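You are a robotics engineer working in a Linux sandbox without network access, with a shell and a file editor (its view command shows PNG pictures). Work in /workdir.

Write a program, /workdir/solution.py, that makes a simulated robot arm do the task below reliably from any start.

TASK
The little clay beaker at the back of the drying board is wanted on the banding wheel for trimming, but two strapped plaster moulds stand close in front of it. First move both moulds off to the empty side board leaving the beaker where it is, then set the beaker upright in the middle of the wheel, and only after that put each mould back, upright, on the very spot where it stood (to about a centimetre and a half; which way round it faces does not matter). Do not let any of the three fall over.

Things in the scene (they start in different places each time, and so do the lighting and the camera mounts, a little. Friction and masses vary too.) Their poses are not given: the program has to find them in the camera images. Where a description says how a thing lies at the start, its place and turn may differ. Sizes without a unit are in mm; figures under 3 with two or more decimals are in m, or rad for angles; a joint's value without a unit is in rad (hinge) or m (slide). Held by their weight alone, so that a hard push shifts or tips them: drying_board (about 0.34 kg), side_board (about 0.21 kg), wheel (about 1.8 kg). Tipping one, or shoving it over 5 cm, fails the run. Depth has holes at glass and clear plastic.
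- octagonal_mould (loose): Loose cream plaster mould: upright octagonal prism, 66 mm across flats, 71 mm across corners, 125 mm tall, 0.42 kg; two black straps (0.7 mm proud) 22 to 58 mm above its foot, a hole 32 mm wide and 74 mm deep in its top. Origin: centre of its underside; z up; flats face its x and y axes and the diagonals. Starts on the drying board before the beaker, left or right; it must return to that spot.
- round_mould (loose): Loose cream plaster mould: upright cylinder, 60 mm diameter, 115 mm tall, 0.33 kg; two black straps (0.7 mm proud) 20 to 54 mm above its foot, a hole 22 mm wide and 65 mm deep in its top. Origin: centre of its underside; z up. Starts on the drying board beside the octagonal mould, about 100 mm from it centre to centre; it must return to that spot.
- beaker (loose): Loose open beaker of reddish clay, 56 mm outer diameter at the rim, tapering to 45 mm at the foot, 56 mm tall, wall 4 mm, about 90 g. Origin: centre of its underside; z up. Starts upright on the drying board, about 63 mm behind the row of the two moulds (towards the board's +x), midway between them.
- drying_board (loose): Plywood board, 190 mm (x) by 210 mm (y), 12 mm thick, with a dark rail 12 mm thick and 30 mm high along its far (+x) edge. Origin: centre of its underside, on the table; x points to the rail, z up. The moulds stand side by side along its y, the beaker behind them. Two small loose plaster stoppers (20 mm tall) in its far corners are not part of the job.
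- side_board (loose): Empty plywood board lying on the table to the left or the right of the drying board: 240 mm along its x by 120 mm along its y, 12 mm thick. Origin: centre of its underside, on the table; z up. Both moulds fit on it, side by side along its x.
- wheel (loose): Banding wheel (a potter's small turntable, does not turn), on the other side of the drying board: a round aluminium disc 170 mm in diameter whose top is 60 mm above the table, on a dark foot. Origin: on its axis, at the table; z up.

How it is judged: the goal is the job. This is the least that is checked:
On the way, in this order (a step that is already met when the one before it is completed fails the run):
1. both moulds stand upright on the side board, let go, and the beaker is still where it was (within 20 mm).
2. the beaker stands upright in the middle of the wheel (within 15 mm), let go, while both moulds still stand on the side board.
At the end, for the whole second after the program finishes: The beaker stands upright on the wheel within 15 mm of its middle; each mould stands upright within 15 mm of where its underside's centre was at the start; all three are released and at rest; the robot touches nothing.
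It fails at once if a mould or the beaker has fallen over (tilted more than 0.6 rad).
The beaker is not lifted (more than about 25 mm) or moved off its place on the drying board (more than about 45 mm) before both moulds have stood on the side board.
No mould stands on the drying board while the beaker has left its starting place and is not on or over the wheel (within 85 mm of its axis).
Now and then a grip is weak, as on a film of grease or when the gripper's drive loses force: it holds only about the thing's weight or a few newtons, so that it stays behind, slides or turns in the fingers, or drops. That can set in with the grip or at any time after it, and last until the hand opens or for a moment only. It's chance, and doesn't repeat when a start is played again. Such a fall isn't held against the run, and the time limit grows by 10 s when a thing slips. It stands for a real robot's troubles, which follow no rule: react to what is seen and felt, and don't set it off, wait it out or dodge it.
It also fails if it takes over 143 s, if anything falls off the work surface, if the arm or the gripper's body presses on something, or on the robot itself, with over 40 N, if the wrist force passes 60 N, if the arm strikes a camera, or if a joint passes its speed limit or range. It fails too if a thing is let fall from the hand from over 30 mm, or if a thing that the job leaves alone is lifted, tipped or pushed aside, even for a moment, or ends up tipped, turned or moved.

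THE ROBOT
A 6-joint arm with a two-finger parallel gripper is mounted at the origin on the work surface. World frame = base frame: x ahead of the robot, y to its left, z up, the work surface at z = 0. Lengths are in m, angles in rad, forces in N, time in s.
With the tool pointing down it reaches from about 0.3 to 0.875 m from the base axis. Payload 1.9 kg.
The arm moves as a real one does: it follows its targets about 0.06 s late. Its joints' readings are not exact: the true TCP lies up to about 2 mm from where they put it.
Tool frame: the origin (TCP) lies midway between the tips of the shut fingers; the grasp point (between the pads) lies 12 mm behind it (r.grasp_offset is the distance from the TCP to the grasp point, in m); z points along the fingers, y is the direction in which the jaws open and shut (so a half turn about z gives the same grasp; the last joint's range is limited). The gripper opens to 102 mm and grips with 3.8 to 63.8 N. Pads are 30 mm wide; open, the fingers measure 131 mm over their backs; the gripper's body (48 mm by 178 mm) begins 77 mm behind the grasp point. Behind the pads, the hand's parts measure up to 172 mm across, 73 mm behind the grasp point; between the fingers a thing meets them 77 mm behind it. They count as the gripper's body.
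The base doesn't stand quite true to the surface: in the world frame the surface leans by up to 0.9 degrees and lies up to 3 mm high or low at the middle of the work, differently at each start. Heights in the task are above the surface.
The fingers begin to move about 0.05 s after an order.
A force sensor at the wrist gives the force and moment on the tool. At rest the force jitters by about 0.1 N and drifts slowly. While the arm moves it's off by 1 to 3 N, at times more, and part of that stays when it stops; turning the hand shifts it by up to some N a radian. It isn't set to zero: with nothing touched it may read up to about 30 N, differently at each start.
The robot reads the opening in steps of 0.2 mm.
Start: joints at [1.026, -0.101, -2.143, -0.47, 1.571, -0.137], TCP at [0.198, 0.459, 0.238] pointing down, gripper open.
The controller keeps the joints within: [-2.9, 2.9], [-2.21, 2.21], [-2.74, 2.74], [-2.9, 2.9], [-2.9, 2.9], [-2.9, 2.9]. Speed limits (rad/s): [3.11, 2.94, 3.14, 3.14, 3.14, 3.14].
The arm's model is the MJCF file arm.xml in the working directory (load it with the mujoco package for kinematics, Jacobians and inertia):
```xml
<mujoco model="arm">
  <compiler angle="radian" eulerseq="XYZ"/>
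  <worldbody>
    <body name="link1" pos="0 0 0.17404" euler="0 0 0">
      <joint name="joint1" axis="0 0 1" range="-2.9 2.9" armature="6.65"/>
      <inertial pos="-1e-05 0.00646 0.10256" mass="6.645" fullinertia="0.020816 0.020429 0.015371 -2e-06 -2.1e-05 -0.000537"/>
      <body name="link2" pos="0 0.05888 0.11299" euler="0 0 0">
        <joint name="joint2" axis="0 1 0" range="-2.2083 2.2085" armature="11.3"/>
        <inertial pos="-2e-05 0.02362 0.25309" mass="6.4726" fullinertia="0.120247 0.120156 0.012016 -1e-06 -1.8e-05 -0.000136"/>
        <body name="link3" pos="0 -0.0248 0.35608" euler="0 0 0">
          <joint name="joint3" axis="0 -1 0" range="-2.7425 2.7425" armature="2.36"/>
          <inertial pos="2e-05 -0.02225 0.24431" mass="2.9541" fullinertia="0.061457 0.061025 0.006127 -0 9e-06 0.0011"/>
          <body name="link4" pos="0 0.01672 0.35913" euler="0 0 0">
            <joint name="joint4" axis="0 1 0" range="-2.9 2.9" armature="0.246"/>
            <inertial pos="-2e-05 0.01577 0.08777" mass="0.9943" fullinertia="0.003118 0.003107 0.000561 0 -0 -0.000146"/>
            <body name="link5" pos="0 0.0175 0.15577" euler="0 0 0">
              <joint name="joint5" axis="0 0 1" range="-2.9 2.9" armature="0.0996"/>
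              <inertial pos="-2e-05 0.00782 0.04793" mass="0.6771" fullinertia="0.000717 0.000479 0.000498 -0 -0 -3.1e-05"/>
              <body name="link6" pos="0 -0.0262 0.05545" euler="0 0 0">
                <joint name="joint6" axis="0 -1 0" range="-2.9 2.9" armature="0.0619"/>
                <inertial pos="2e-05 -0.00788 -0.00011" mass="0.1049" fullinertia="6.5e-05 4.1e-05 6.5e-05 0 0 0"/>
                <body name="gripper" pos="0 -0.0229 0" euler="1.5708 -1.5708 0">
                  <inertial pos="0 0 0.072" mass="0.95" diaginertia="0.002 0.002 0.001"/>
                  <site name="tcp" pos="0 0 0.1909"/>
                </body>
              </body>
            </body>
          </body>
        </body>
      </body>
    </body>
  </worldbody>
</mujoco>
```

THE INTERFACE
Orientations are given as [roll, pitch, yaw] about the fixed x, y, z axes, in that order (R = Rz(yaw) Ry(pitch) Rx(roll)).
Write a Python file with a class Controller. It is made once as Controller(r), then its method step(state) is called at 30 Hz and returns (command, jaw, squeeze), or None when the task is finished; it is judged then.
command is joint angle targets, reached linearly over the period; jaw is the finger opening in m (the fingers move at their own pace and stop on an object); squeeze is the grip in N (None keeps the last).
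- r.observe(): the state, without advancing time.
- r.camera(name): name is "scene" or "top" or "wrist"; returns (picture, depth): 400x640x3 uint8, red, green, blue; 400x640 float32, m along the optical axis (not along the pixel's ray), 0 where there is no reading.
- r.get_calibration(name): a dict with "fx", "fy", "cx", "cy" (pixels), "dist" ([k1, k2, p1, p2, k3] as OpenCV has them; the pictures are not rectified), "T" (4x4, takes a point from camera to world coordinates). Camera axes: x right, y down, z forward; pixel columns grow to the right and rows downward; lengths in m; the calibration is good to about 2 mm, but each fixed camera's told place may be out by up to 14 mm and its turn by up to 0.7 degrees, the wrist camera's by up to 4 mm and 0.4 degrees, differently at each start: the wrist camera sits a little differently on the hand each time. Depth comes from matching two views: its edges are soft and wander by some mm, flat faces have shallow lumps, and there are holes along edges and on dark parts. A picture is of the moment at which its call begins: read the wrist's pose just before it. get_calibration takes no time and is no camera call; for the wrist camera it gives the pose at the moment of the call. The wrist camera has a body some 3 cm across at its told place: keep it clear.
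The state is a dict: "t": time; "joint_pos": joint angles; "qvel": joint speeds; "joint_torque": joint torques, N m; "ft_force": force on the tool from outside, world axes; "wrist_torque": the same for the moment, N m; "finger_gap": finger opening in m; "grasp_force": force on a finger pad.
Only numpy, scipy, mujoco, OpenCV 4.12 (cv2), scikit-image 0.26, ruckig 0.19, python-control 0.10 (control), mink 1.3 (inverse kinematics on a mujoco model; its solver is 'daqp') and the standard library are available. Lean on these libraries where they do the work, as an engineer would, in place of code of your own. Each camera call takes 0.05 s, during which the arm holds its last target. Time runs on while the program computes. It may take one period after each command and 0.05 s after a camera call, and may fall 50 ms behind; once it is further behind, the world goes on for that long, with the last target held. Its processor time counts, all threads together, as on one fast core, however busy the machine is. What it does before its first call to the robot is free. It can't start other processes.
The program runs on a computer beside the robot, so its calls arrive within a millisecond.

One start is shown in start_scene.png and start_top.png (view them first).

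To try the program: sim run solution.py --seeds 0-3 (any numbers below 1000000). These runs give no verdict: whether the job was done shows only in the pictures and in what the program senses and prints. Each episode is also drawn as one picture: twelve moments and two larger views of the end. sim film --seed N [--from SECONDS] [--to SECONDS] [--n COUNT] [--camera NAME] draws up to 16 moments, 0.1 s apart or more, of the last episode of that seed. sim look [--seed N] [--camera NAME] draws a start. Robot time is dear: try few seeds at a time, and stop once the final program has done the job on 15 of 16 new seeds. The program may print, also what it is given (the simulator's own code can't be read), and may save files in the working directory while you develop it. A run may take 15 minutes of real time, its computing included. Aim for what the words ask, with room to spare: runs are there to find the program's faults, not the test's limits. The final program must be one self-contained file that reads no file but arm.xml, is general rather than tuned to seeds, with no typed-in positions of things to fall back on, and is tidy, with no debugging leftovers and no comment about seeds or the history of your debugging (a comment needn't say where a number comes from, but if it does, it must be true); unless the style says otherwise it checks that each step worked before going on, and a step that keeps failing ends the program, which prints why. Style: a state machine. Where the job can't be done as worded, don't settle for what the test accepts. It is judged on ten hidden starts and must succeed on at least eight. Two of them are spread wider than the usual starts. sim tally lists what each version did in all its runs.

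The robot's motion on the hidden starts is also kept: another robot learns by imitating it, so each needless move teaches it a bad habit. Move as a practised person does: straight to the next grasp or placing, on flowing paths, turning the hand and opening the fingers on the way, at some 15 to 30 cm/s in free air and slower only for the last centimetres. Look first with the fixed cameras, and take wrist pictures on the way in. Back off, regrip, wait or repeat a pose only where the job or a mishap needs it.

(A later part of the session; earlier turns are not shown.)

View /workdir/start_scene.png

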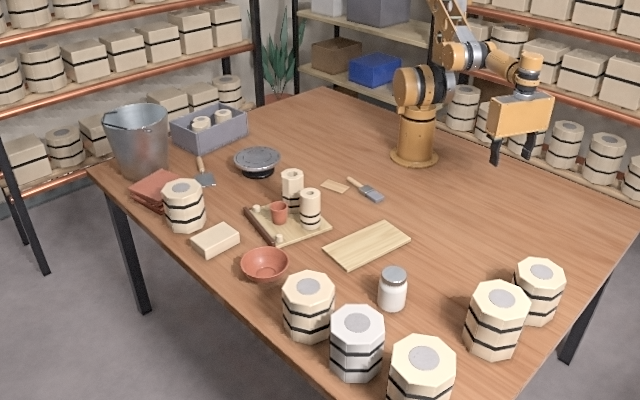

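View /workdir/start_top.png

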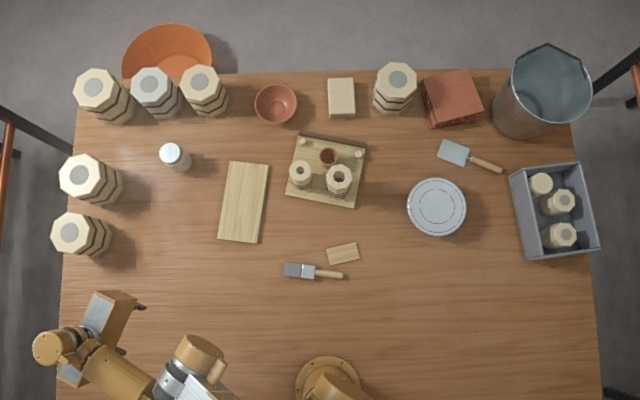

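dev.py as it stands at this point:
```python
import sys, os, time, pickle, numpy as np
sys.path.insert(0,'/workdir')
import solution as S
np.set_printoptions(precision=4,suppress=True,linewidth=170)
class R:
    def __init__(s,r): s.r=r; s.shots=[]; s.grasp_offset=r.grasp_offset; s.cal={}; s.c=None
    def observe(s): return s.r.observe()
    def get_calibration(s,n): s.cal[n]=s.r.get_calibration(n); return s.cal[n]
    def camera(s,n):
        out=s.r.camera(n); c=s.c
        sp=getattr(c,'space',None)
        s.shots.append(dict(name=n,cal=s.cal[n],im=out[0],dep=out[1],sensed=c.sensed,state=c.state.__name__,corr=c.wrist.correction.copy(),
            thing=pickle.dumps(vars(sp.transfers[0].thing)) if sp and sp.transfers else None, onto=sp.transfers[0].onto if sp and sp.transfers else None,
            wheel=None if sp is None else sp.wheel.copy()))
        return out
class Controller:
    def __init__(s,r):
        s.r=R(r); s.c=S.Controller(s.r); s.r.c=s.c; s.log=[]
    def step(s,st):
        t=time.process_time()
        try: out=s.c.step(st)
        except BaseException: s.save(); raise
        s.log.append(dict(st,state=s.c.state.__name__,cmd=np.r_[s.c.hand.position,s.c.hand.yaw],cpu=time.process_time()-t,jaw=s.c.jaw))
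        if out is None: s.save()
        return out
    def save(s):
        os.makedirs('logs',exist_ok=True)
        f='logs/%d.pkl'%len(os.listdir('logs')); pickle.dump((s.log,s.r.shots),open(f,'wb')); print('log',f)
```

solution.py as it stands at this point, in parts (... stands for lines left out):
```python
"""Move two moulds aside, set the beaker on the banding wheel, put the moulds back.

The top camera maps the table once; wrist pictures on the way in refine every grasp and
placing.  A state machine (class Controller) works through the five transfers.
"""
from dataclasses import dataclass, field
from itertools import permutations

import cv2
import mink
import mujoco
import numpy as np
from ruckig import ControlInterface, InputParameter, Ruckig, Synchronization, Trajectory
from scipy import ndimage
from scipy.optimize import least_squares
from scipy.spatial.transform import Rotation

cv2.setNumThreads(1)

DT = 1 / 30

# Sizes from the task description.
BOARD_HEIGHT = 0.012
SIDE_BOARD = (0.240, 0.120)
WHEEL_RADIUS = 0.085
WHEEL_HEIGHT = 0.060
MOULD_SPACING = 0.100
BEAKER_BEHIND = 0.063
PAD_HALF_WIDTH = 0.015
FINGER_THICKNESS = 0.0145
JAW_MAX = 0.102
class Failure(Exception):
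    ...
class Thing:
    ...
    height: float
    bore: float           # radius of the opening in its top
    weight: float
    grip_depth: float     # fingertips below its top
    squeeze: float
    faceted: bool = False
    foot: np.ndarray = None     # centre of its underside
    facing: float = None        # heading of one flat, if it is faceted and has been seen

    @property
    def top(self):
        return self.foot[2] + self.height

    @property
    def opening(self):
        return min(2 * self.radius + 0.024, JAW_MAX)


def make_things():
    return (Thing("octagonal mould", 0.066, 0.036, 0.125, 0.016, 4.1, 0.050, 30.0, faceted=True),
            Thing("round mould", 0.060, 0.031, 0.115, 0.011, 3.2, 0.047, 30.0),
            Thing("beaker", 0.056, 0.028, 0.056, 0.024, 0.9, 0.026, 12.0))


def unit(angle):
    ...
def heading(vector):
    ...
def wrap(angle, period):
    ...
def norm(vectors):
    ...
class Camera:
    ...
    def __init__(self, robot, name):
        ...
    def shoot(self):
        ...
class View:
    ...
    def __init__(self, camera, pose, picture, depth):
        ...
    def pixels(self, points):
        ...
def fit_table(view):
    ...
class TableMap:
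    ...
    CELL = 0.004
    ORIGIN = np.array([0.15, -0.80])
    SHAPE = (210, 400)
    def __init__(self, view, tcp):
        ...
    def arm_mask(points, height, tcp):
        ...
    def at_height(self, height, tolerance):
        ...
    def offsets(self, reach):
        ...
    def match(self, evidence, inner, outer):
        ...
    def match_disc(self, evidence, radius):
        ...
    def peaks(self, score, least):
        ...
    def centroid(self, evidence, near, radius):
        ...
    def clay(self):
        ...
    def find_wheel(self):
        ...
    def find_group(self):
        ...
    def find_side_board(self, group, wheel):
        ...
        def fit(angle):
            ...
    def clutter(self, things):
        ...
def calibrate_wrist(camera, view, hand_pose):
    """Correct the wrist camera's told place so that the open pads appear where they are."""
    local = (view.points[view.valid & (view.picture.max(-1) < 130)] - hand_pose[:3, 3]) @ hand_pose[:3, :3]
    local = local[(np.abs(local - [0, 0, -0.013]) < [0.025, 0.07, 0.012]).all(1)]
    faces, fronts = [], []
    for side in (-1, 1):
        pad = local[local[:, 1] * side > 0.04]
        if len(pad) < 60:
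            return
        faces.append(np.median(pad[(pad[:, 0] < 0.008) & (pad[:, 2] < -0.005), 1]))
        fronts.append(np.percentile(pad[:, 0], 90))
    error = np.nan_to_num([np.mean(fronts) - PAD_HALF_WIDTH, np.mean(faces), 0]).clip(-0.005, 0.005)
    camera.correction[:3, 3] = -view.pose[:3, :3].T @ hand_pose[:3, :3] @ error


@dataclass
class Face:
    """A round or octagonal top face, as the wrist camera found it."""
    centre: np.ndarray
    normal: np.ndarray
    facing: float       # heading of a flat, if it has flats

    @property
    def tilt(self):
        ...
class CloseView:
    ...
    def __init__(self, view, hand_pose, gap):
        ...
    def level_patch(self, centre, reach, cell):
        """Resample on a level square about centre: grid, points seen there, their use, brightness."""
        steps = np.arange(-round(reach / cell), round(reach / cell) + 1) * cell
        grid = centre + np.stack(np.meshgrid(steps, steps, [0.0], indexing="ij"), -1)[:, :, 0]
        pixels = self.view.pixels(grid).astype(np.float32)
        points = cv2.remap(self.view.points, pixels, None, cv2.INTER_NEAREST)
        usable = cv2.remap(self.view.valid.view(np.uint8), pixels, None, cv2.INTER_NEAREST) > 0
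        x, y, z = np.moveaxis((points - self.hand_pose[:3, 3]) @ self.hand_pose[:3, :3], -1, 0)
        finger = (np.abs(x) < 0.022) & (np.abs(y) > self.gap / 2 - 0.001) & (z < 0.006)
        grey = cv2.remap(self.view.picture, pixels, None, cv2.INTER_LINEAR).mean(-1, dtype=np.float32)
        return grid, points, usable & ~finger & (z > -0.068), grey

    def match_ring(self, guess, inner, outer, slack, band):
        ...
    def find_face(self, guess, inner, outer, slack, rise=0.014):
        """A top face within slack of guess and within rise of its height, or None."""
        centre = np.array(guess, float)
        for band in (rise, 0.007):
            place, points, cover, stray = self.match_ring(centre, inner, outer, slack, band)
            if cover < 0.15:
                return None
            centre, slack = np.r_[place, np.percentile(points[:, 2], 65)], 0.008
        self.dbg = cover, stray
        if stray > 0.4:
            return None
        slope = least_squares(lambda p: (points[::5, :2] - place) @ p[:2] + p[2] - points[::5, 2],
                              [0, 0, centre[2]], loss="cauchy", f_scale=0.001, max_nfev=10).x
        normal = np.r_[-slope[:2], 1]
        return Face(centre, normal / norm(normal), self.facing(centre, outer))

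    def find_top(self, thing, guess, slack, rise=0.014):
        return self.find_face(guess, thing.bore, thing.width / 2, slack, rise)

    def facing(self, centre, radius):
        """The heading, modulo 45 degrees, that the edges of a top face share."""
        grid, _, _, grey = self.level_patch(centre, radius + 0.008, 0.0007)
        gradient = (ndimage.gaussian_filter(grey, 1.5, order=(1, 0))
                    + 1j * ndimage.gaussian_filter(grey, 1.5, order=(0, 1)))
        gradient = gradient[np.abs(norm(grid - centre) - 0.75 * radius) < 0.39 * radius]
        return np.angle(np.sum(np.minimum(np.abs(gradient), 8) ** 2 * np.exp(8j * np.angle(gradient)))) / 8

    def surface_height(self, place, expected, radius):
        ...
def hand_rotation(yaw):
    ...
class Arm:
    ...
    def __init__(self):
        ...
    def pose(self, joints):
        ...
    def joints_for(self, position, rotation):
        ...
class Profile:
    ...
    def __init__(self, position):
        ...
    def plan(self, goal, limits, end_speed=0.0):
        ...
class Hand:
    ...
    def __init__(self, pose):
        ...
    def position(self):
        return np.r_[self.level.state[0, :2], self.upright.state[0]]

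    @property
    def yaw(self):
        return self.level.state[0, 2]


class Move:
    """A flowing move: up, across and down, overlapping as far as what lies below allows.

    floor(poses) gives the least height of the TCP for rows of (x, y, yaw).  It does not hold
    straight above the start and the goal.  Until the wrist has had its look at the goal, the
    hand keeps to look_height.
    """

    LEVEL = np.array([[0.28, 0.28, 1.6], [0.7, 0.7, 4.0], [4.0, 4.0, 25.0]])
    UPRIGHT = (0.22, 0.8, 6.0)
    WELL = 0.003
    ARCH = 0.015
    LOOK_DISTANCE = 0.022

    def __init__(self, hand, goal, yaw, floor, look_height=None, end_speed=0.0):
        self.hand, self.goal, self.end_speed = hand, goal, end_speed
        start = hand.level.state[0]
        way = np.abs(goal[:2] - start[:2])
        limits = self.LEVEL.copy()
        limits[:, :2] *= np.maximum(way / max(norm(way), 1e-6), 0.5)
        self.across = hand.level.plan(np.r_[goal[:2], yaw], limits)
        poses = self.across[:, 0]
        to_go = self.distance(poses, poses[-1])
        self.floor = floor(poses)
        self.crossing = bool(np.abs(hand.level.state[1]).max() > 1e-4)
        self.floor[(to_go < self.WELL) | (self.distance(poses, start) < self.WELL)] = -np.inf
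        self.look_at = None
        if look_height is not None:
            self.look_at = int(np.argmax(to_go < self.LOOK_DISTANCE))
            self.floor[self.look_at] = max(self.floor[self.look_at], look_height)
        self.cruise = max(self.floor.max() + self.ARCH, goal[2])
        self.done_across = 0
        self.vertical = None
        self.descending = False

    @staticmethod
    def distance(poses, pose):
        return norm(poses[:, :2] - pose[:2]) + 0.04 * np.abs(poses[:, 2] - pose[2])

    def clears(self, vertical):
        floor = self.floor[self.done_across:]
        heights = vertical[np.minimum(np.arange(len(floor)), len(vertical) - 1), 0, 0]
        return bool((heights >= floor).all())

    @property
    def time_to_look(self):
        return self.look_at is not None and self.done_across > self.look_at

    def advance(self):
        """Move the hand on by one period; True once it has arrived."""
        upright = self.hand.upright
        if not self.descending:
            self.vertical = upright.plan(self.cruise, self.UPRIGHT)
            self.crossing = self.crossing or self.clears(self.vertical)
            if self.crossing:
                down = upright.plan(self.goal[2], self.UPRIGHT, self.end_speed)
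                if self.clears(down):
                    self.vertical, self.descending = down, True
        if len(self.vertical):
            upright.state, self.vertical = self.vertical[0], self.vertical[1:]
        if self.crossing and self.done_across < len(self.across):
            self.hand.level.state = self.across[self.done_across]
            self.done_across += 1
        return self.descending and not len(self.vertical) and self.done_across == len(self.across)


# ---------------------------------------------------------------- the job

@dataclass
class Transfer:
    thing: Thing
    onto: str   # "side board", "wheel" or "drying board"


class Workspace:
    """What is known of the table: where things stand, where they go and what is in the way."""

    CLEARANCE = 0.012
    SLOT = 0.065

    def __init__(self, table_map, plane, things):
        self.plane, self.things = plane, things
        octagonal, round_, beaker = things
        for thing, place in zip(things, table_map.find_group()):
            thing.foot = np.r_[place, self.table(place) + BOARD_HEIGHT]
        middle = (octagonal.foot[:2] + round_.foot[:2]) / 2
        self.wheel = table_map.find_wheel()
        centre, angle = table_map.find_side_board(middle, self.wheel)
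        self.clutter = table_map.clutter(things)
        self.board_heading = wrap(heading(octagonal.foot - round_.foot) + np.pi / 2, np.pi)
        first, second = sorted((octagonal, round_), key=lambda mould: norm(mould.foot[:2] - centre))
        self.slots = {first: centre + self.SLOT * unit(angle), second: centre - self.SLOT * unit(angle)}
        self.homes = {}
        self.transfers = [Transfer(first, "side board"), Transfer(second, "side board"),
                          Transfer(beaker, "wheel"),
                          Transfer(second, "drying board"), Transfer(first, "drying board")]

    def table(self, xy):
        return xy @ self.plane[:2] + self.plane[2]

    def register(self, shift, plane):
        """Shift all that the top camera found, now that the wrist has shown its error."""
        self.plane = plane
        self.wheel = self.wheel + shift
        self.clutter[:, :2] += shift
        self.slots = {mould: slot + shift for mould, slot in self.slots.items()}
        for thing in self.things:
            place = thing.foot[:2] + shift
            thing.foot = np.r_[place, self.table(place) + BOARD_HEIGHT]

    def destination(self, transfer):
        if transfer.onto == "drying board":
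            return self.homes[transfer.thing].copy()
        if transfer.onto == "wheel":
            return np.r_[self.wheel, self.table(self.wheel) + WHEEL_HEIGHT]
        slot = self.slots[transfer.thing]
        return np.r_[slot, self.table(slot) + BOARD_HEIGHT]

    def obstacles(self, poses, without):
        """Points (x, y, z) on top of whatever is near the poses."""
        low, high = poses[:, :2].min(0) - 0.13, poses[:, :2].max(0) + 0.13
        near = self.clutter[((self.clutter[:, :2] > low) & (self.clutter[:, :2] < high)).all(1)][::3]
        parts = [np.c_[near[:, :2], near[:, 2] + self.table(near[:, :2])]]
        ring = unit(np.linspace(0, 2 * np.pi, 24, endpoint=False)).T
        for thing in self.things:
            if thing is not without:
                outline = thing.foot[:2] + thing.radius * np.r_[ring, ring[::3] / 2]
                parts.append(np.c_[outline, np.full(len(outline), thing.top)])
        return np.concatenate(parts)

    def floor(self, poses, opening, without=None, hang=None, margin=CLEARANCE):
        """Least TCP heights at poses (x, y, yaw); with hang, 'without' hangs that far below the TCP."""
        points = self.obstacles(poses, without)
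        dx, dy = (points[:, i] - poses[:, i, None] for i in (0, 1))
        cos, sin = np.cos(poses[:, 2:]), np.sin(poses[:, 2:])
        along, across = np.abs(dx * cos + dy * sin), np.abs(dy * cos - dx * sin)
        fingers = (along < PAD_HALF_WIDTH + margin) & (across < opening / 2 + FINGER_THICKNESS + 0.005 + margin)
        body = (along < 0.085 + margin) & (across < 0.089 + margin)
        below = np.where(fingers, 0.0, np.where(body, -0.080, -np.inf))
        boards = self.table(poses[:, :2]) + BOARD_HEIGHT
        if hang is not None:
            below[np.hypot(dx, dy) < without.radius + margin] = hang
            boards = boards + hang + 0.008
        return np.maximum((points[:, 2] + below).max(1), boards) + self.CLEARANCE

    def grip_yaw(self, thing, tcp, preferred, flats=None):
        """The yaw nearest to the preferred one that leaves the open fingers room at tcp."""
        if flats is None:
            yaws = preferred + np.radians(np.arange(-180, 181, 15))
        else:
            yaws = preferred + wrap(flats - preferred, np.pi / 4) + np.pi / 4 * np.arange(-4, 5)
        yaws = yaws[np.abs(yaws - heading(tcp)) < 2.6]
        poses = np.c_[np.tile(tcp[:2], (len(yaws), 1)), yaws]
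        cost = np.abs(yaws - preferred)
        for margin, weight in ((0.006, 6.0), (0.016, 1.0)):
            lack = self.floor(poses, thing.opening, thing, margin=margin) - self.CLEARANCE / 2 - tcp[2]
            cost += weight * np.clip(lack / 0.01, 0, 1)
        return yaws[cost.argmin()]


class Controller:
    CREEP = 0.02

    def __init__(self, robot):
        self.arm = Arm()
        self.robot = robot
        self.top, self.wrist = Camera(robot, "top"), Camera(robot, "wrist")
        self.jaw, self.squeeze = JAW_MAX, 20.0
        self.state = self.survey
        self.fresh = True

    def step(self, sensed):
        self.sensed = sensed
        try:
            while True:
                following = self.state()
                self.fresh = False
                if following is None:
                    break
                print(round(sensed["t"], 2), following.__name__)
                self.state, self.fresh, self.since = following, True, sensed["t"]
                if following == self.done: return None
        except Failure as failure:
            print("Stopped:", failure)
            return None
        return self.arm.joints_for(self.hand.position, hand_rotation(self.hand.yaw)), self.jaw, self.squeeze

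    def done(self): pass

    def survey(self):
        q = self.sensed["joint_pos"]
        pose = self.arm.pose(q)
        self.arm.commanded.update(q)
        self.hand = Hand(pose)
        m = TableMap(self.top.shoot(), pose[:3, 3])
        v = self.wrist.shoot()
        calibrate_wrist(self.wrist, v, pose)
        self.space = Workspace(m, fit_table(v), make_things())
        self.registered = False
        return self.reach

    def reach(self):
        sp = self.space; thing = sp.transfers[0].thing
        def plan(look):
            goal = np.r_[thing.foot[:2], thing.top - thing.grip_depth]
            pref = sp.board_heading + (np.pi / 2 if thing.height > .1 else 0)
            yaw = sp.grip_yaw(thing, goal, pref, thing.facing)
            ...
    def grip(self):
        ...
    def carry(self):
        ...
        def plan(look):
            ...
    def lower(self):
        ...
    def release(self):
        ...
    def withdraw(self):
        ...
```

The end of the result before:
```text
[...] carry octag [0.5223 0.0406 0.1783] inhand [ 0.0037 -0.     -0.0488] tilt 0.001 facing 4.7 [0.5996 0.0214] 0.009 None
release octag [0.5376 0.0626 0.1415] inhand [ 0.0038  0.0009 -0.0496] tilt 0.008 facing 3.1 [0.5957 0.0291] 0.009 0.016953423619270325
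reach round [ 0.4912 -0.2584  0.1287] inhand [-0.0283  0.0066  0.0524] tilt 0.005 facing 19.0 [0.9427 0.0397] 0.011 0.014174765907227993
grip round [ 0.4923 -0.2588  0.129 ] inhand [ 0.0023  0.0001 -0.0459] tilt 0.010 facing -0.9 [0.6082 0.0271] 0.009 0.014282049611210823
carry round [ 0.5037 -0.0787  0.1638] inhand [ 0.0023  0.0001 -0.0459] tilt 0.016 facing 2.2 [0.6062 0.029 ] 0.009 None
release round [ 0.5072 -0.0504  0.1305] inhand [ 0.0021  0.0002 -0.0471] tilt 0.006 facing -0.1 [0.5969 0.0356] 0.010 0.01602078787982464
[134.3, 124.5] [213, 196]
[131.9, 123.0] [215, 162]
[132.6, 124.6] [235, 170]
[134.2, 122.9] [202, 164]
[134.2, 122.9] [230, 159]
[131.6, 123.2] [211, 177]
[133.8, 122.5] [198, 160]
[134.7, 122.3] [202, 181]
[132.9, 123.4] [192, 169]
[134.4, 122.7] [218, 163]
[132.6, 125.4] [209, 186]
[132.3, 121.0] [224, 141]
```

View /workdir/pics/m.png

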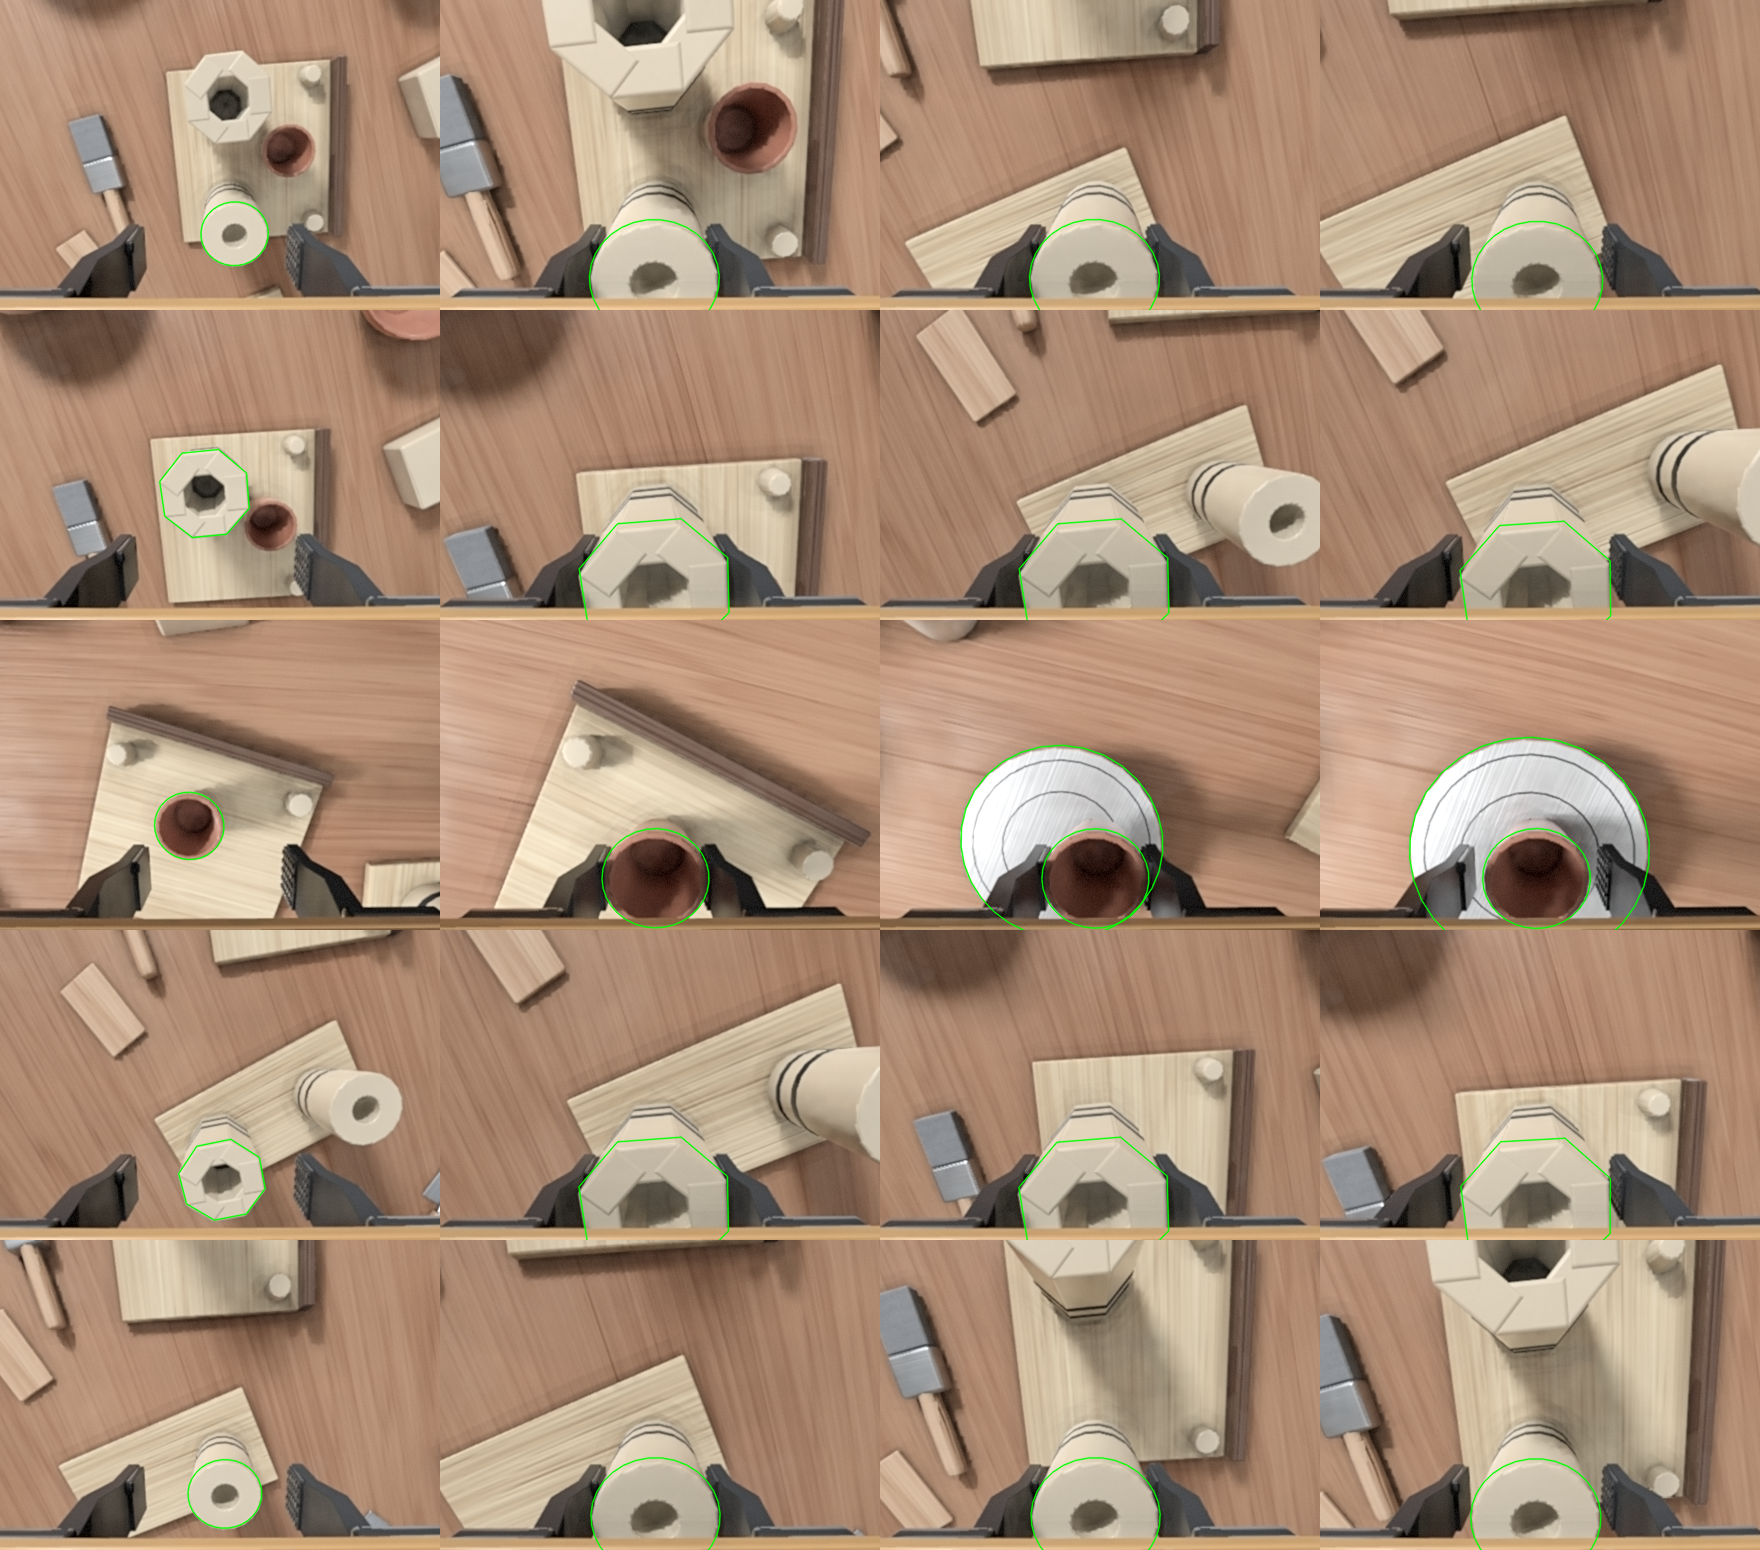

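```bash
cd /workdir; python - <<'E'
s=open('p1.py').read()
s=s.replace("from dataclasses import dataclass, field","from collections import deque\nfrom dataclasses import dataclass")
s=s.replace("from scipy.spatial.transform","from scipy.spatial import cKDTree\nfrom scipy.spatial.transform")
s=s.replace('''    facing: float = None        # heading of one flat, if it is faceted and has been seen
''','''    facing: float = None        # heading of one flat, if it is faceted and has been seen
    yaw: float = None           # the hand's yaw that suits it where it stands
    seen_close: bool = False

    @property
    def top_centre(self):
        return self.foot + [0, 0, self.height]
''')
s=s.replace("0.011, 3.2, 0.047, 30.0","0.011, 3.2, 0.045, 30.0").replace("0.056, 0.024, 0.9, 0.026, 12.0","0.056, 0.023, 0.9, 0.030, 12.0")
open('p1.py','w').write(s)

s=open('p2.py').read()
s=s.replace('''    facing: float       # heading of a flat, if it has flats
''','''    facing: float       # heading of a flat, if it has flats
    cover: float        # the share of it that was seen
''')
s=s.replace('''        self.dbg = cover, stray
        if stray > 0.4:''','''        if stray > 0.7:''')
s=s.replace("self.facing(centre, outer))","self.facing(centre, outer), cover)")
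s=s.replace('''    def facing(self, centre''','''    def patches(self, height, band):
        """Points of each connected patch that lies at about that height."""
        points = self.view.points
        mask = self.view.valid & (np.abs(points[..., 2] - height) < band)
        mask = cv2.morphologyEx(mask.view(np.uint8), cv2.MORPH_CLOSE, np.ones((5, 5), np.uint8)) & self.view.valid
        count, labels, stats, _ = cv2.connectedComponentsWithStats(mask)
        return [points[labels == i] for i in range(1, count) if stats[i, cv2.CC_STAT_AREA] > 80]

    def in_hand(self, point):
        return (point - self.hand_pose[:3, 3]) @ self.hand_pose[:3, :3]

    def facing(self, centre''')
s=s.replace("np.moveaxis((points - self.hand_pose[:3, 3]) @ self.hand_pose[:3, :3], -1, 0)","np.moveaxis(self.in_hand(points), -1, 0)")
a=s.index('class Move:')
s=s[:a]+'''class Move:
    """A flowing move: up, across and down, overlapping as far as what lies below allows.

    floor(poses) gives the least height of the TCP for rows of (x, y, yaw).  It does not hold
    straight above the start and the goal.  With a look_height, the hand passes at that height
    where the goal comes into the wrist's view, and the move is then to be planned afresh.
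    """

    LEVEL = np.array([[0.27, 0.27, 1.6], [0.7, 0.7, 4.0], [4.0, 4.0, 25.0]])
    UPRIGHT = (0.22, 0.7, 5.0)
    WELL = 0.004

    def __init__(self, hand, goal, yaw, floor, look_height=None, end_speed=0.0, arch=0.018):
        self.hand, self.goal, self.yaw, self.end_speed = hand, goal, yaw, end_speed
        start = hand.level.state[0]
        way = np.abs(goal[:2] - start[:2])
        limits = self.LEVEL.copy()
        limits[:, :2] *= np.maximum(way / max(norm(way), 1e-6), 0.5) if norm(way) > 0.1 else 1.0
        self.across = hand.level.plan(np.r_[goal[:2], yaw], limits)
        self.crossing = bool(np.abs(hand.level.state[1]).max() > 1e-4)
        poses = self.across[:, 0]
        self.floor = floor(poses)
        self.floor[self.within_well(poses, start) | self.within_well(poses, poses[-1])] = -np.inf
        self.look_at, self.end_height = None, goal[2]
        if look_height is not None:
            self.look_at = int(np.argmax(self.goal_in_view(poses)))
            self.floor[self.look_at] = max(self.floor[self.look_at], look_height)
            self.end_height, self.end_speed = look_height - 0.015, 0.0
        self.cruise = max(self.floor.max() + arch, self.end_height)
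        self.progress = 0
        self.vertical = None
        self.descending = False

    def within_well(self, poses, pose):
        return norm(poses[:, :2] - pose[:2]) + 0.02 * np.abs(poses[:, 2] - pose[2]) < self.WELL

    def goal_in_view(self, poses):
        to_goal = self.goal[:2] - poses[:, :2]
        ahead = (to_goal * unit(poses[:, 2]).T).sum(1)
        aside = (to_goal * unit(poses[:, 2] + np.pi / 2).T).sum(1)
        return (ahead > -0.025) & (ahead < 0.08) & (np.abs(aside) < 0.025)

    def clears(self, vertical):
        floor = self.floor[self.progress:]
        heights = vertical[np.minimum(np.arange(len(floor)), len(vertical) - 1), 0, 0]
        return bool((heights >= floor).all())

    @property
    def time_to_look(self):
        return self.look_at is not None and self.progress > self.look_at

    def advance(self, may_cross=True):
        """Move the hand on by one period; True once it has arrived."""
        upright = self.hand.upright
        if not self.descending:
            self.vertical = upright.plan(self.cruise, self.UPRIGHT)
            self.crossing = self.crossing or (may_cross and self.clears(self.vertical))
            if self.crossing:
                down = upright.plan(self.end_height, self.UPRIGHT, self.end_speed)
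                if self.clears(down):
                    self.vertical, self.descending = down, True
        if len(self.vertical):
            upright.state, self.vertical = self.vertical[0], self.vertical[1:]
        if self.crossing and self.progress < len(self.across):
            self.hand.level.state = self.across[self.progress]
            self.progress += 1
        return self.descending and not len(self.vertical) and self.progress == len(self.across)


# ---------------------------------------------------------------- what is known of the table

@dataclass
class Transfer:
    thing: Thing
    onto: str           # "side board", "wheel" or "drying board"
    tolerance: float
    mishaps: int = 0


class Workspace:
    """Where things stand, where they are to go and what is in the way."""

    CLEARANCE = 0.012
    SLOT = 0.065

    def __init__(self, table_map, plane, things):
        self.plane, self.things = plane, things
        octagonal, round_, beaker = things
        for thing, place in zip(things, table_map.find_group()):
            thing.foot = np.r_[place, self.table(place) + BOARD_HEIGHT]
        self.wheel = table_map.find_wheel()
        centre, angle = table_map.find_side_board((octagonal.foot + round_.foot)[:2] / 2, self.wheel)
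        self.clutter = table_map.clutter(things)
        # The jaws open across the row for the moulds, and along the rail for the beaker.
        beaker.yaw = wrap(heading(octagonal.foot - round_.foot) + np.pi / 2, np.pi)
        octagonal.yaw = round_.yaw = beaker.yaw + np.pi / 2
        near, far = sorted((octagonal, round_), key=lambda mould: norm(mould.foot[:2] - centre))
        self.slots = {near: centre + self.SLOT * unit(angle), far: centre - self.SLOT * unit(angle)}
        self.homes = {}
        self.transfers = deque([Transfer(near, "side board", 0.018), Transfer(far, "side board", 0.018),
                                Transfer(beaker, "wheel", 0.008),
                                Transfer(far, "drying board", 0.008), Transfer(near, "drying board", 0.008)])

    @property
    def registered(self):
        return bool(self.homes)

    def table(self, xy):
        return xy @ self.plane[:2] + self.plane[2]

    def register(self, shift, plane):
        """Shift all that the top camera found, now that the wrist has shown its error."""
        self.plane = plane
        self.wheel = self.wheel + shift
        self.clutter[:, :2] += shift
        self.slots = {mould: slot + shift for mould, slot in self.slots.items()}
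        for thing in self.things:
            place = thing.foot[:2] + shift
            thing.foot = np.r_[place, self.table(place) + BOARD_HEIGHT]

    def note(self, thing, face):
        """Record that the wrist saw the thing standing with its top at face."""
        thing.foot = face.centre - [0, 0, thing.height]
        thing.facing = face.facing if thing.faceted else None
        thing.seen_close = True

    def sighted(self, thing, face, view):
        """Take in a look at the thing to be gripped next, and at its neighbours if they show well."""
        if not self.registered:
            self.register(face.centre[:2] - thing.foot[:2], fit_table(view.view))
        self.note(thing, face)
        self.homes.setdefault(thing, thing.foot)
        for other in self.things:
            if not other.seen_close:
                face = view.find_top(other, other.top_centre, 0.02)
                if face is not None and face.cover > 0.6:
                    self.note(other, face)

    def find_stray(self, thing, view, near):
        """The top of a thing that stands somewhere about near, on the table, a board or the wheel."""
        for ground in (BOARD_HEIGHT / 2, WHEEL_HEIGHT):
            top = self.table(near) + ground + thing.height
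            known = self.obstacles(near[None], thing, reach=0.35)
            known = cKDTree(known[known[:, 2] > top - 0.025, :2])
            for patch in view.patches(top, 0.014):
                place = (patch[:, :2].min(0) + patch[:, :2].max(0)) / 2
                if norm(place - near) < 0.25 and known.query(place)[0] > 0.02:
                    face = view.find_top(thing, np.r_[place, top], 0.02)
                    if face is not None and face.cover > 0.35 and face.tilt < 0.3:
                        return face
        return None

    def destination(self, transfer):
        if transfer.onto == "drying board":
            return self.homes[transfer.thing].copy()
        if transfer.onto == "wheel":
            return np.r_[self.wheel, self.table(self.wheel) + WHEEL_HEIGHT]
        slot = self.slots[transfer.thing]
        return np.r_[slot, self.table(slot) + BOARD_HEIGHT]

    def obstacles(self, poses, without, reach=0.13):
        """Points (x, y, z) on top of whatever is near the poses."""
        low, high = poses[:, :2].min(0) - reach, poses[:, :2].max(0) + reach
        near = self.clutter[((self.clutter[:, :2] > low) & (self.clutter[:, :2] < high)).all(1)][::3]
        parts = [np.c_[near[:, :2], near[:, 2] + self.table(near[:, :2])]]
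        ring = unit(np.linspace(0, 2 * np.pi, 24, endpoint=False)).T
        for thing in self.things:
            if thing is not without:
                outline = thing.foot[:2] + thing.radius * np.r_[ring, ring[::3] / 2]
                parts.append(np.c_[outline, np.full(len(outline), thing.top)])
        return np.concatenate(parts)

    def floor(self, poses, opening, without=None, hang=None, margin=CLEARANCE):
        """Least TCP heights at poses (x, y, yaw); with hang, 'without' hangs that far below the TCP."""
        points = self.obstacles(poses, without)
        dx, dy = (points[:, i] - poses[:, i, None] for i in (0, 1))
        cos, sin = np.cos(poses[:, 2:]), np.sin(poses[:, 2:])
        along, across = np.abs(dx * cos + dy * sin), np.abs(dy * cos - dx * sin)
        fingers = (along < PAD_HALF_WIDTH + margin) & (across < opening / 2 + FINGER_THICKNESS + 0.005 + margin)
        body = (along < 0.085 + margin) & (across < 0.089 + margin)
        below = np.where(fingers, 0.0, np.where(body, -0.080, -np.inf))
        boards = self.table(poses[:, :2]) + BOARD_HEIGHT
        if hang is not None:
            below[np.hypot(dx, dy) < without.radius + margin] = hang
            boards = boards + hang + 0.008
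        return np.maximum((points[:, 2] + below).max(1), boards) + self.CLEARANCE

    def roomy_yaw(self, thing, tcp, preferred, flats=None):
        """The yaw nearest to the preferred one that leaves the open fingers room at tcp."""
        if flats is None:
            yaws = preferred + np.radians(np.arange(-180, 181, 15))
        else:
            yaws = preferred + wrap(flats - preferred, np.pi / 4) + np.pi / 4 * np.arange(-4, 5)
        yaws = yaws[np.abs(yaws - heading(tcp)) < 2.6]
        poses = np.c_[np.tile(tcp[:2], (len(yaws), 1)), yaws]
        cost = np.abs(yaws - preferred)
        for margin, weight in ((0.005, 6.0), (0.012, 1.0)):
            lack = self.floor(poses, thing.opening, thing, margin=margin) - self.CLEARANCE / 2 - tcp[2]
            cost += weight * np.clip(lack / 0.01, 0, 1)
        return yaws[cost.argmin()]
'''
s=s.replace('''        return self.level.state[0, 2]
''','''        return self.level.state[0, 2]

    def brake(self):
        """Slow down hard for one period; True once at rest."""
        across = self.level.plan(None, [[1.0, 1.0, 3.0], [2.0, 2.0, 10.0], [25.0, 25.0, 100.0]])
        vertical = self.upright.plan(None, (1.0, 2.0, 25.0))
        self.level.state, self.upright.state = across[0], vertical[0]
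        return len(across) == len(vertical) == 1

    def set_height(self, height, speed=0.0):
        self.upright.state = np.array([[height], [speed], [0.0]])
''')
open('p2.py','w').write(s)
E
cat > p3.py <<'E'


# ---------------------------------------------------------------- the state machine

class Controller:
    """Each state is a method that returns the next state, or None to stay for another period.

    survey -> reach -> grip -> carry -> lower -> release -> reach ... -> withdraw -> finished
    A slip leads through halt to set_down (and a new grip), back to carry, or to search.
    """

    CREEP = 0.015           # speed of the last millimetres of setting down
    HOVER = 0.004           # height from which a thing creeps down
    SLIP = 0.003            # movement in the fingers that counts as a slip
    BUMP = 18.0             # force that nothing in free motion explains
    MAX_MISHAPS = 5         # for each transfer

    def __init__(self, robot):
        self.arm = Arm()
        self.robot = robot
        self.top, self.wrist = Camera(robot, "top"), Camera(robot, "wrist")
        self.state, self.entering, self.since = self.survey, True, 0.0
        self.jaw, self.squeeze = JAW_MAX, 20.0
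        self.sensed = self.space = self.hand = self.move = None
        self.forces = deque(maxlen=3)
        self.empty_force = None     # the force reading with nothing in the hand
        self.held = None            # centre of the held thing's top, in the hand's frame
        self.lean = np.zeros(3)     # how far its foot is out of line with its top, in the hand's frame
        self.target = None          # where its foot is to go
        self.lift_from = None       # the TCP's height at the grip, until the lift has been checked
        self.last_look = 0.0
        self.lost_at = None
        self.viewpoints = deque()

    def step(self, sensed):
        self.sensed = sensed
        self.forces.append(sensed["ft_force"])
        try:
            while (following := self.state()) is not None:
                if following == self.finished:
                    return self.finished()
                self.state, self.entering, self.since = following, True, sensed["t"]
        except Failure as failure:
            print(f"Stopped at {sensed['t']:.1f} s in state '{self.state.__name__}': {failure}.")
            return None
        self.entering = False
        return self.arm.joints_for(self.hand.position, hand_rotation(self.hand.yaw)), self.jaw, self.squeeze

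    # ---- sensing

    @property
    def transfer(self):
        return self.space.transfers[0]

    @property
    def thing(self):
        return self.transfer.thing

    @property
    def elapsed(self):
        return self.sensed["t"] - self.since

    @property
    def force(self):
        """The force on the tool, less the sensor's offset."""
        return self.sensed["ft_force"] - self.empty_force

    @property
    def hang(self):
        """How far the held thing's foot is below the TCP."""
        return self.thing.height + self.held[2]

    def look(self):
        now = self.robot.observe()
        self.last_look = now["t"]
        return CloseView(self.wrist.shoot(), self.arm.pose(now["joint_pos"]), now["finger_gap"])

    def bumped(self):
        return self.elapsed > 0.4 and norm(self.force) > self.BUMP

    def fingers_on_thing(self):
        return self.thing.width - 0.008 < self.sensed["finger_gap"] < 2 * self.thing.radius + 0.003

    def grip_feels_wrong(self):
        """The pads have lost their force, or the hand no longer bears a mould's weight."""
        load = self.empty_force[2] - np.mean(self.forces, axis=0)[2]
        unloaded = self.thing.weight > 2.0 and load < 0.2 * self.thing.weight
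        return unloaded or self.sensed["grasp_force"] < 0.5 * self.thing.squeeze

    def top_in_hand(self, view):
        """The thing's top, if it is still between the fingers, however far it has slid."""
        for depth in np.arange(-self.held[2], 0.0, -0.018):
            face = view.find_top(self.thing, view.hand_pose[:3, 3] + [0, 0, depth], 0.02)
            if face is not None:
                return face
        return None

    def note_hold(self, view, face):
        self.held = view.in_hand(face.centre)
        lean = -self.thing.height * face.normal if face.tilt > 0.08 else np.zeros(3)
        self.lean = lean @ view.hand_pose[:3, :3]

    def has_slipped(self, view):
        face = self.top_in_hand(view)
        return face is None or norm(view.in_hand(face.centre) - self.held) > self.SLIP

    def mishap(self, what):
        print(f"{self.sensed['t']:.1f} s: {what}.")
        self.transfer.mishaps += 1
        if self.transfer.mishaps > self.MAX_MISHAPS:
            raise Failure(f"moving the {self.thing.name} to the {self.transfer.onto} keeps failing")

    # ---- planning

    def plan_reach(self, look):
        """A move to the grasp: with a look on the way, or the last part after that look."""
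        thing, space = self.thing, self.space
        goal = thing.top_centre - [0, 0, thing.grip_depth]
        thing.yaw = space.roomy_yaw(thing, goal, thing.yaw, thing.facing)
        opening = max(self.jaw, thing.opening)
        aside = (goal - self.hand.position) @ hand_rotation(self.hand.yaw)
        astride = (np.abs(aside) < [0.02, 0.007, thing.grip_depth + 0.01]).all()
        without = thing if astride and abs(thing.yaw - self.hand.yaw) < 0.3 else None

        def floor(poses):
            return space.floor(poses, opening, without)

        if look and without is None:
            height = thing.top + (0.045 if space.registered else 0.075)
            self.move = Move(self.hand, goal, thing.yaw, floor, height, arch=0.01)
        else:
            self.move = Move(self.hand, goal, thing.yaw, floor, arch=0.002)

    def plan_carry(self, look):
        """A move that brings the held thing's foot to just above the target."""
        thing, hang = self.thing, self.hang
        height = self.target[2] + hang
        yaw = self.space.roomy_yaw(thing, np.r_[self.target[:2], height], self.hand.yaw) if look else self.move.yaw
        offset = hand_rotation(yaw) @ (self.held + self.lean)
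        goal = np.r_[self.target[:2] - offset[:2], height + self.HOVER]

        def floor(poses):
            return self.space.floor(poses, thing.width, thing, hang)

        if look:
            self.move = Move(self.hand, goal, yaw, floor, height + 0.028, arch=0.01)
        else:
            self.move = Move(self.hand, goal, yaw, floor, end_speed=-self.CREEP, arch=0.002)

    def plan_vertical(self, height, end_speed=0.0):
        goal = np.r_[self.hand.position[:2], height]
        self.move = Move(self.hand, goal, self.hand.yaw, lambda poses: np.zeros(len(poses)), end_speed=end_speed)

    def refine_target(self, view):
        if self.transfer.onto == "wheel":
            disc = view.find_face(self.target, 0.0, WHEEL_RADIUS, 0.025)
            if disc is None:
                raise Failure("the wheel is not where the top camera saw it")
            self.target, self.space.wheel = disc.centre, disc.centre[:2]
            return
        height = view.surface_height(self.target[:2], self.target[2], 0.055)
        if height is None:
            raise Failure(f"the {self.transfer.onto} is not where it was seen")
        self.target[2] = height

    # ---- states

    def survey(self):
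        """Find everything from above, and check the wrist camera against the fingers."""
        pose = self.arm.pose(self.sensed["joint_pos"])
        self.arm.commanded.update(self.sensed["joint_pos"])
        self.hand = Hand(pose)
        self.empty_force = np.array(self.sensed["ft_force"])
        table_map = TableMap(self.top.shoot(), pose[:3, 3])
        view = self.wrist.shoot()
        calibrate_wrist(self.wrist, view, pose)
        self.space = Workspace(table_map, fit_table(view), make_things())
        return self.reach

    def reach(self):
        """Bring the open fingers round the next thing, taking a picture of it on the way in."""
        thing = self.thing
        if self.entering:
            self.plan_reach(look=True)
        if self.bumped():
            self.mishap(f"the hand met something on its way to the {thing.name}")
            return self.lose_track(thing.foot[:2])
        if self.elapsed > 0.4:
            self.empty_force += 0.08 * self.force
        if self.move.progress > 12 or self.move.look_at is None:
            self.jaw = thing.opening
        if self.move.time_to_look:
            view = self.look()
            face = view.find_top(thing, thing.top_centre, 0.025 if self.space.registered else 0.04)
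            if face is None:
                self.mishap(f"the {thing.name} is not where it was expected")
                return self.lose_track(thing.foot[:2])
            self.space.sighted(thing, face, view)
            self.plan_reach(look=False)
        return self.grip if self.move.advance() else None

    def grip(self):
        """Close, and check by gap, force and picture that the thing sits in the fingers."""
        thing = self.thing
        self.jaw, self.squeeze = 0.0, thing.squeeze
        self.held = np.array([0, 0, -thing.grip_depth])
        if self.elapsed > 0.2 and self.fingers_on_thing() and self.sensed["grasp_force"] > 0.5 * thing.squeeze:
            view = self.look()
            face = self.top_in_hand(view)
            if face is not None:
                self.note_hold(view, face)
                self.lift_from = self.hand.position[2]
                return self.carry
        elif self.elapsed < 0.7:
            return None
        self.mishap(f"no firm grip on the {thing.name}")
        return self.release

    def carry(self):
        """Lift, cross and come down over the target, watching for slips."""
        if self.entering:
            self.target = self.space.destination(self.transfer)
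            self.plan_carry(look=True)
        if self.move.descending and self.move.look_at is None and self.force[2] > 5.0:
            return self.lower
        if self.bumped():
            self.mishap(f"the {self.thing.name} met something on its way")
            return self.halt
        if not self.fingers_on_thing():
            self.mishap(f"the {self.thing.name} has left the fingers")
            return self.lose_track(self.hand.position[:2])
        if self.lift_from is not None:
            check = self.hand.position[2] > self.lift_from + 0.012
        else:
            check = self.move.time_to_look or (self.grip_feels_wrong() and self.sensed["t"] > self.last_look + 0.25)
        if check:
            view = self.look()
            if self.has_slipped(view):
                self.mishap(f"the {self.thing.name} slips in the fingers")
                return self.halt
            self.lift_from = None
            if self.move.time_to_look:
                self.refine_target(view)
                self.plan_carry(look=False)
        return self.lower if self.move.advance(may_cross=self.lift_from is None) else None

    def lower(self):
        """Creep down until the surface is felt to take the weight."""
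        height = self.hand.position[2]
        if self.force[2] > 2.0 or height < self.target[2] + self.hang - 0.004:
            self.hand.set_height(max(height, self.arm.pose(self.sensed["joint_pos"])[2, 3]))
            self.hand.level.state[1:] = 0.0
            return self.release
        self.hand.set_height(height - self.CREEP * DT, -self.CREEP)
        return None

    def release(self):
        """Open, and see whether the thing stands upright where it should."""
        thing, transfer = self.thing, self.transfer
        self.jaw = thing.opening
        if self.sensed["finger_gap"] < thing.opening - 0.008 or self.elapsed < 0.1:
            if self.elapsed > 3.0:
                raise Failure("the fingers do not open")
            return None
        face = self.top_in_hand(self.look())
        if face is None or face.tilt > 0.1:
            if self.elapsed < 1.0:
                return None
            self.mishap(f"the {thing.name} is not seen standing between the fingers")
            return self.lose_track(self.hand.position[:2])
        self.space.note(thing, face)
        thing.yaw = self.hand.yaw
        error = thing.foot - self.space.destination(transfer)
        if norm(error[:2]) < transfer.tolerance and abs(error[2]) < 0.008:
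            print(f"{self.sensed['t']:.1f} s: the {thing.name} stands on the {transfer.onto},"
                  f" {1000 * norm(error[:2]):.0f} mm from its mark.")
            if len(self.space.transfers) == 1:
                return self.withdraw
            self.space.transfers.popleft()
        elif norm(error[:2]) < 0.05:
            self.mishap(f"the {thing.name} stands {1000 * norm(error):.0f} mm off its mark")
        return self.reach

    def withdraw(self):
        """Rise clear of the last mould and see that it still stands."""
        thing = self.thing
        if self.entering:
            self.plan_vertical(thing.top + 0.04)
        if not self.move.advance():
            return None
        face = self.look().find_top(thing, thing.top_centre, 0.015)
        if face is None or norm(face.centre[:2] - self.space.homes[thing][:2]) > 0.012:
            self.mishap(f"the {thing.name} moved as the hand left it")
            return self.lose_track(thing.foot[:2])
        return self.finished

    def finished(self):
        print(f"{self.sensed['t']:.1f} s: the job is done.")

    # ---- states after a mishap

    def halt(self):
        """Stop and see how the thing now sits: put it down for a new grip, or carry on."""
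        if not self.hand.brake():
            return None
        view = self.look()
        face = self.top_in_hand(view) if self.fingers_on_thing() else None
        if face is None:
            return self.lose_track(self.hand.position[:2])
        self.note_hold(view, face)
        foot = face.centre - self.thing.height * face.normal
        ground = self.thing.foot[2] if self.lift_from is not None else view.surface_height(foot[:2], foot[2], 0.045)
        if ground is None:
            return self.carry
        self.target = np.r_[foot[:2], ground]
        return self.set_down

    def set_down(self):
        """Put the thing straight down where it is."""
        if self.entering:
            hover = self.target[2] + self.hang + self.HOVER
            if self.hand.position[2] < hover + 0.002:
                return self.lower
            self.plan_vertical(hover, -self.CREEP)
        return self.lower if self.force[2] > 5.0 or self.move.advance() else None

    def lose_track(self, place):
        """Open the hand and prepare to search for the thing about the given place."""
        self.jaw, self.lost_at, self.move = JAW_MAX, np.array(place), None
        ahead = unit(self.hand.yaw)
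        self.viewpoints = deque(self.lost_at + distance * ahead for distance in (-0.03, -0.13, 0.07))
        return self.search

    def search(self):
        """Rise, and look from one viewpoint after another for the thing standing upright."""
        thing, space = self.thing, self.space
        if self.move is None:
            if not self.hand.brake():
                return None
            if not self.viewpoints:
                raise Failure(f"the {thing.name} has fallen over or is out of sight")
            clear = space.table(self.lost_at) + WHEEL_HEIGHT + thing.height + 0.015
            self.move = Move(self.hand, np.r_[self.viewpoints.popleft(), clear + 0.04], self.hand.yaw,
                             lambda poses: np.maximum(space.floor(poses, JAW_MAX), clear))
        if self.move.advance():
            view, self.move = self.look(), None
            face = space.find_stray(thing, view, self.lost_at)
            if face is not None:
                space.sighted(thing, face, view)
                return self.reach
        return None
E
cat p1.py p2.py p3.py > solution.py; sim run dev.py --seeds 1-4
```

```text
seed 1: ran (34.33 s, 0.19 s of it while the program computed)
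  peaks (forces smoothed over 0.04 s; joint_speed as a share of its limit): {'wrist_N': 10.32, 'joint_speed': 0.56}
  printed:
    7.0 s: the octagonal mould stands on the side board, 1 mm from its mark.
    13.4 s: the round mould stands on the side board, 1 mm from its mark.
    19.2 s: the beaker stands on the wheel, 1 mm from its mark.
    26.1 s: the round mould stands on the drying board, 1 mm from its mark.
    32.1 s: the octagonal mould stands on the drying board, 1 mm from its mark.
    33.0 s: the job is done.
    log logs/3.pkl
seed 2: ran (33.99 s, 0.19 s of it while the program computed)
  peaks (forces smoothed over 0.04 s; joint_speed as a share of its limit): {'wrist_N': 13.58, 'joint_speed': 0.53}
  printed:
    6.3 s: the round mould stands on the side board, 1 mm from its mark.
    12.2 s: the octagonal mould stands on the side board, 1 mm from its mark.
    15.3 s: the beaker slips in the fingers.
    19.7 s: the beaker stands on the wheel, 1 mm from its mark.
    26.4 s: the octagonal mould stands on the drying board, 1 mm from its mark.
    31.8 s: the round mould stands on the drying board, 1 mm from its mark.
    32.6 s: the job is done.
    log logs/4.pkl
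seed 3: ran (32.82 s, 0.26 s of it while the program computed)
  peaks (forces smoothed over 0.04 s; joint_speed as a share of its limit): {'wrist_N': 17.2, 'joint_speed': 0.67}
  printed:
    6.5 s: the octagonal mould stands on the side board, 2 mm from its mark.
    12.5 s: the round mould stands on the side board, 1 mm from its mark.
    18.3 s: the beaker stands on the wheel, 0 mm from its mark.
    25.0 s: the round mould stands on the drying board, 1 mm from its mark.
    30.5 s: the octagonal mould stands on the drying board, 1 mm from its mark.
    31.4 s: the job is done.
    log logs/1.pkl
seed 4: ran (33.09 s, 0.19 s of it while the program computed)
  peaks (forces smoothed over 0.04 s; joint_speed as a share of its limit): {'wrist_N': 18.15, 'joint_speed': 0.37}
  printed:
    6.4 s: the round mould stands on the side board, 2 mm from its mark.
    12.3 s: the octagonal mould stands on the side board, 2 mm from its mark.
    18.5 s: the beaker stands on the wheel, 1 mm from its mark.
    25.2 s: the octagonal mould stands on the drying board, 1 mm from its mark.
    30.9 s: the round mould stands on the drying board, 1 mm from its mark.
    31.7 s: the job is done.
    log logs/2.pkl
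seed 1 drawn, picture: /workdir/pics/film_17_1.png
seed 2 drawn, picture: /workdir/pics/film_17_2.png
seed 3 drawn, picture: /workdir/pics/film_17_3.png
seed 4 drawn, picture: /workdir/pics/film_17_4.png
4 run
```

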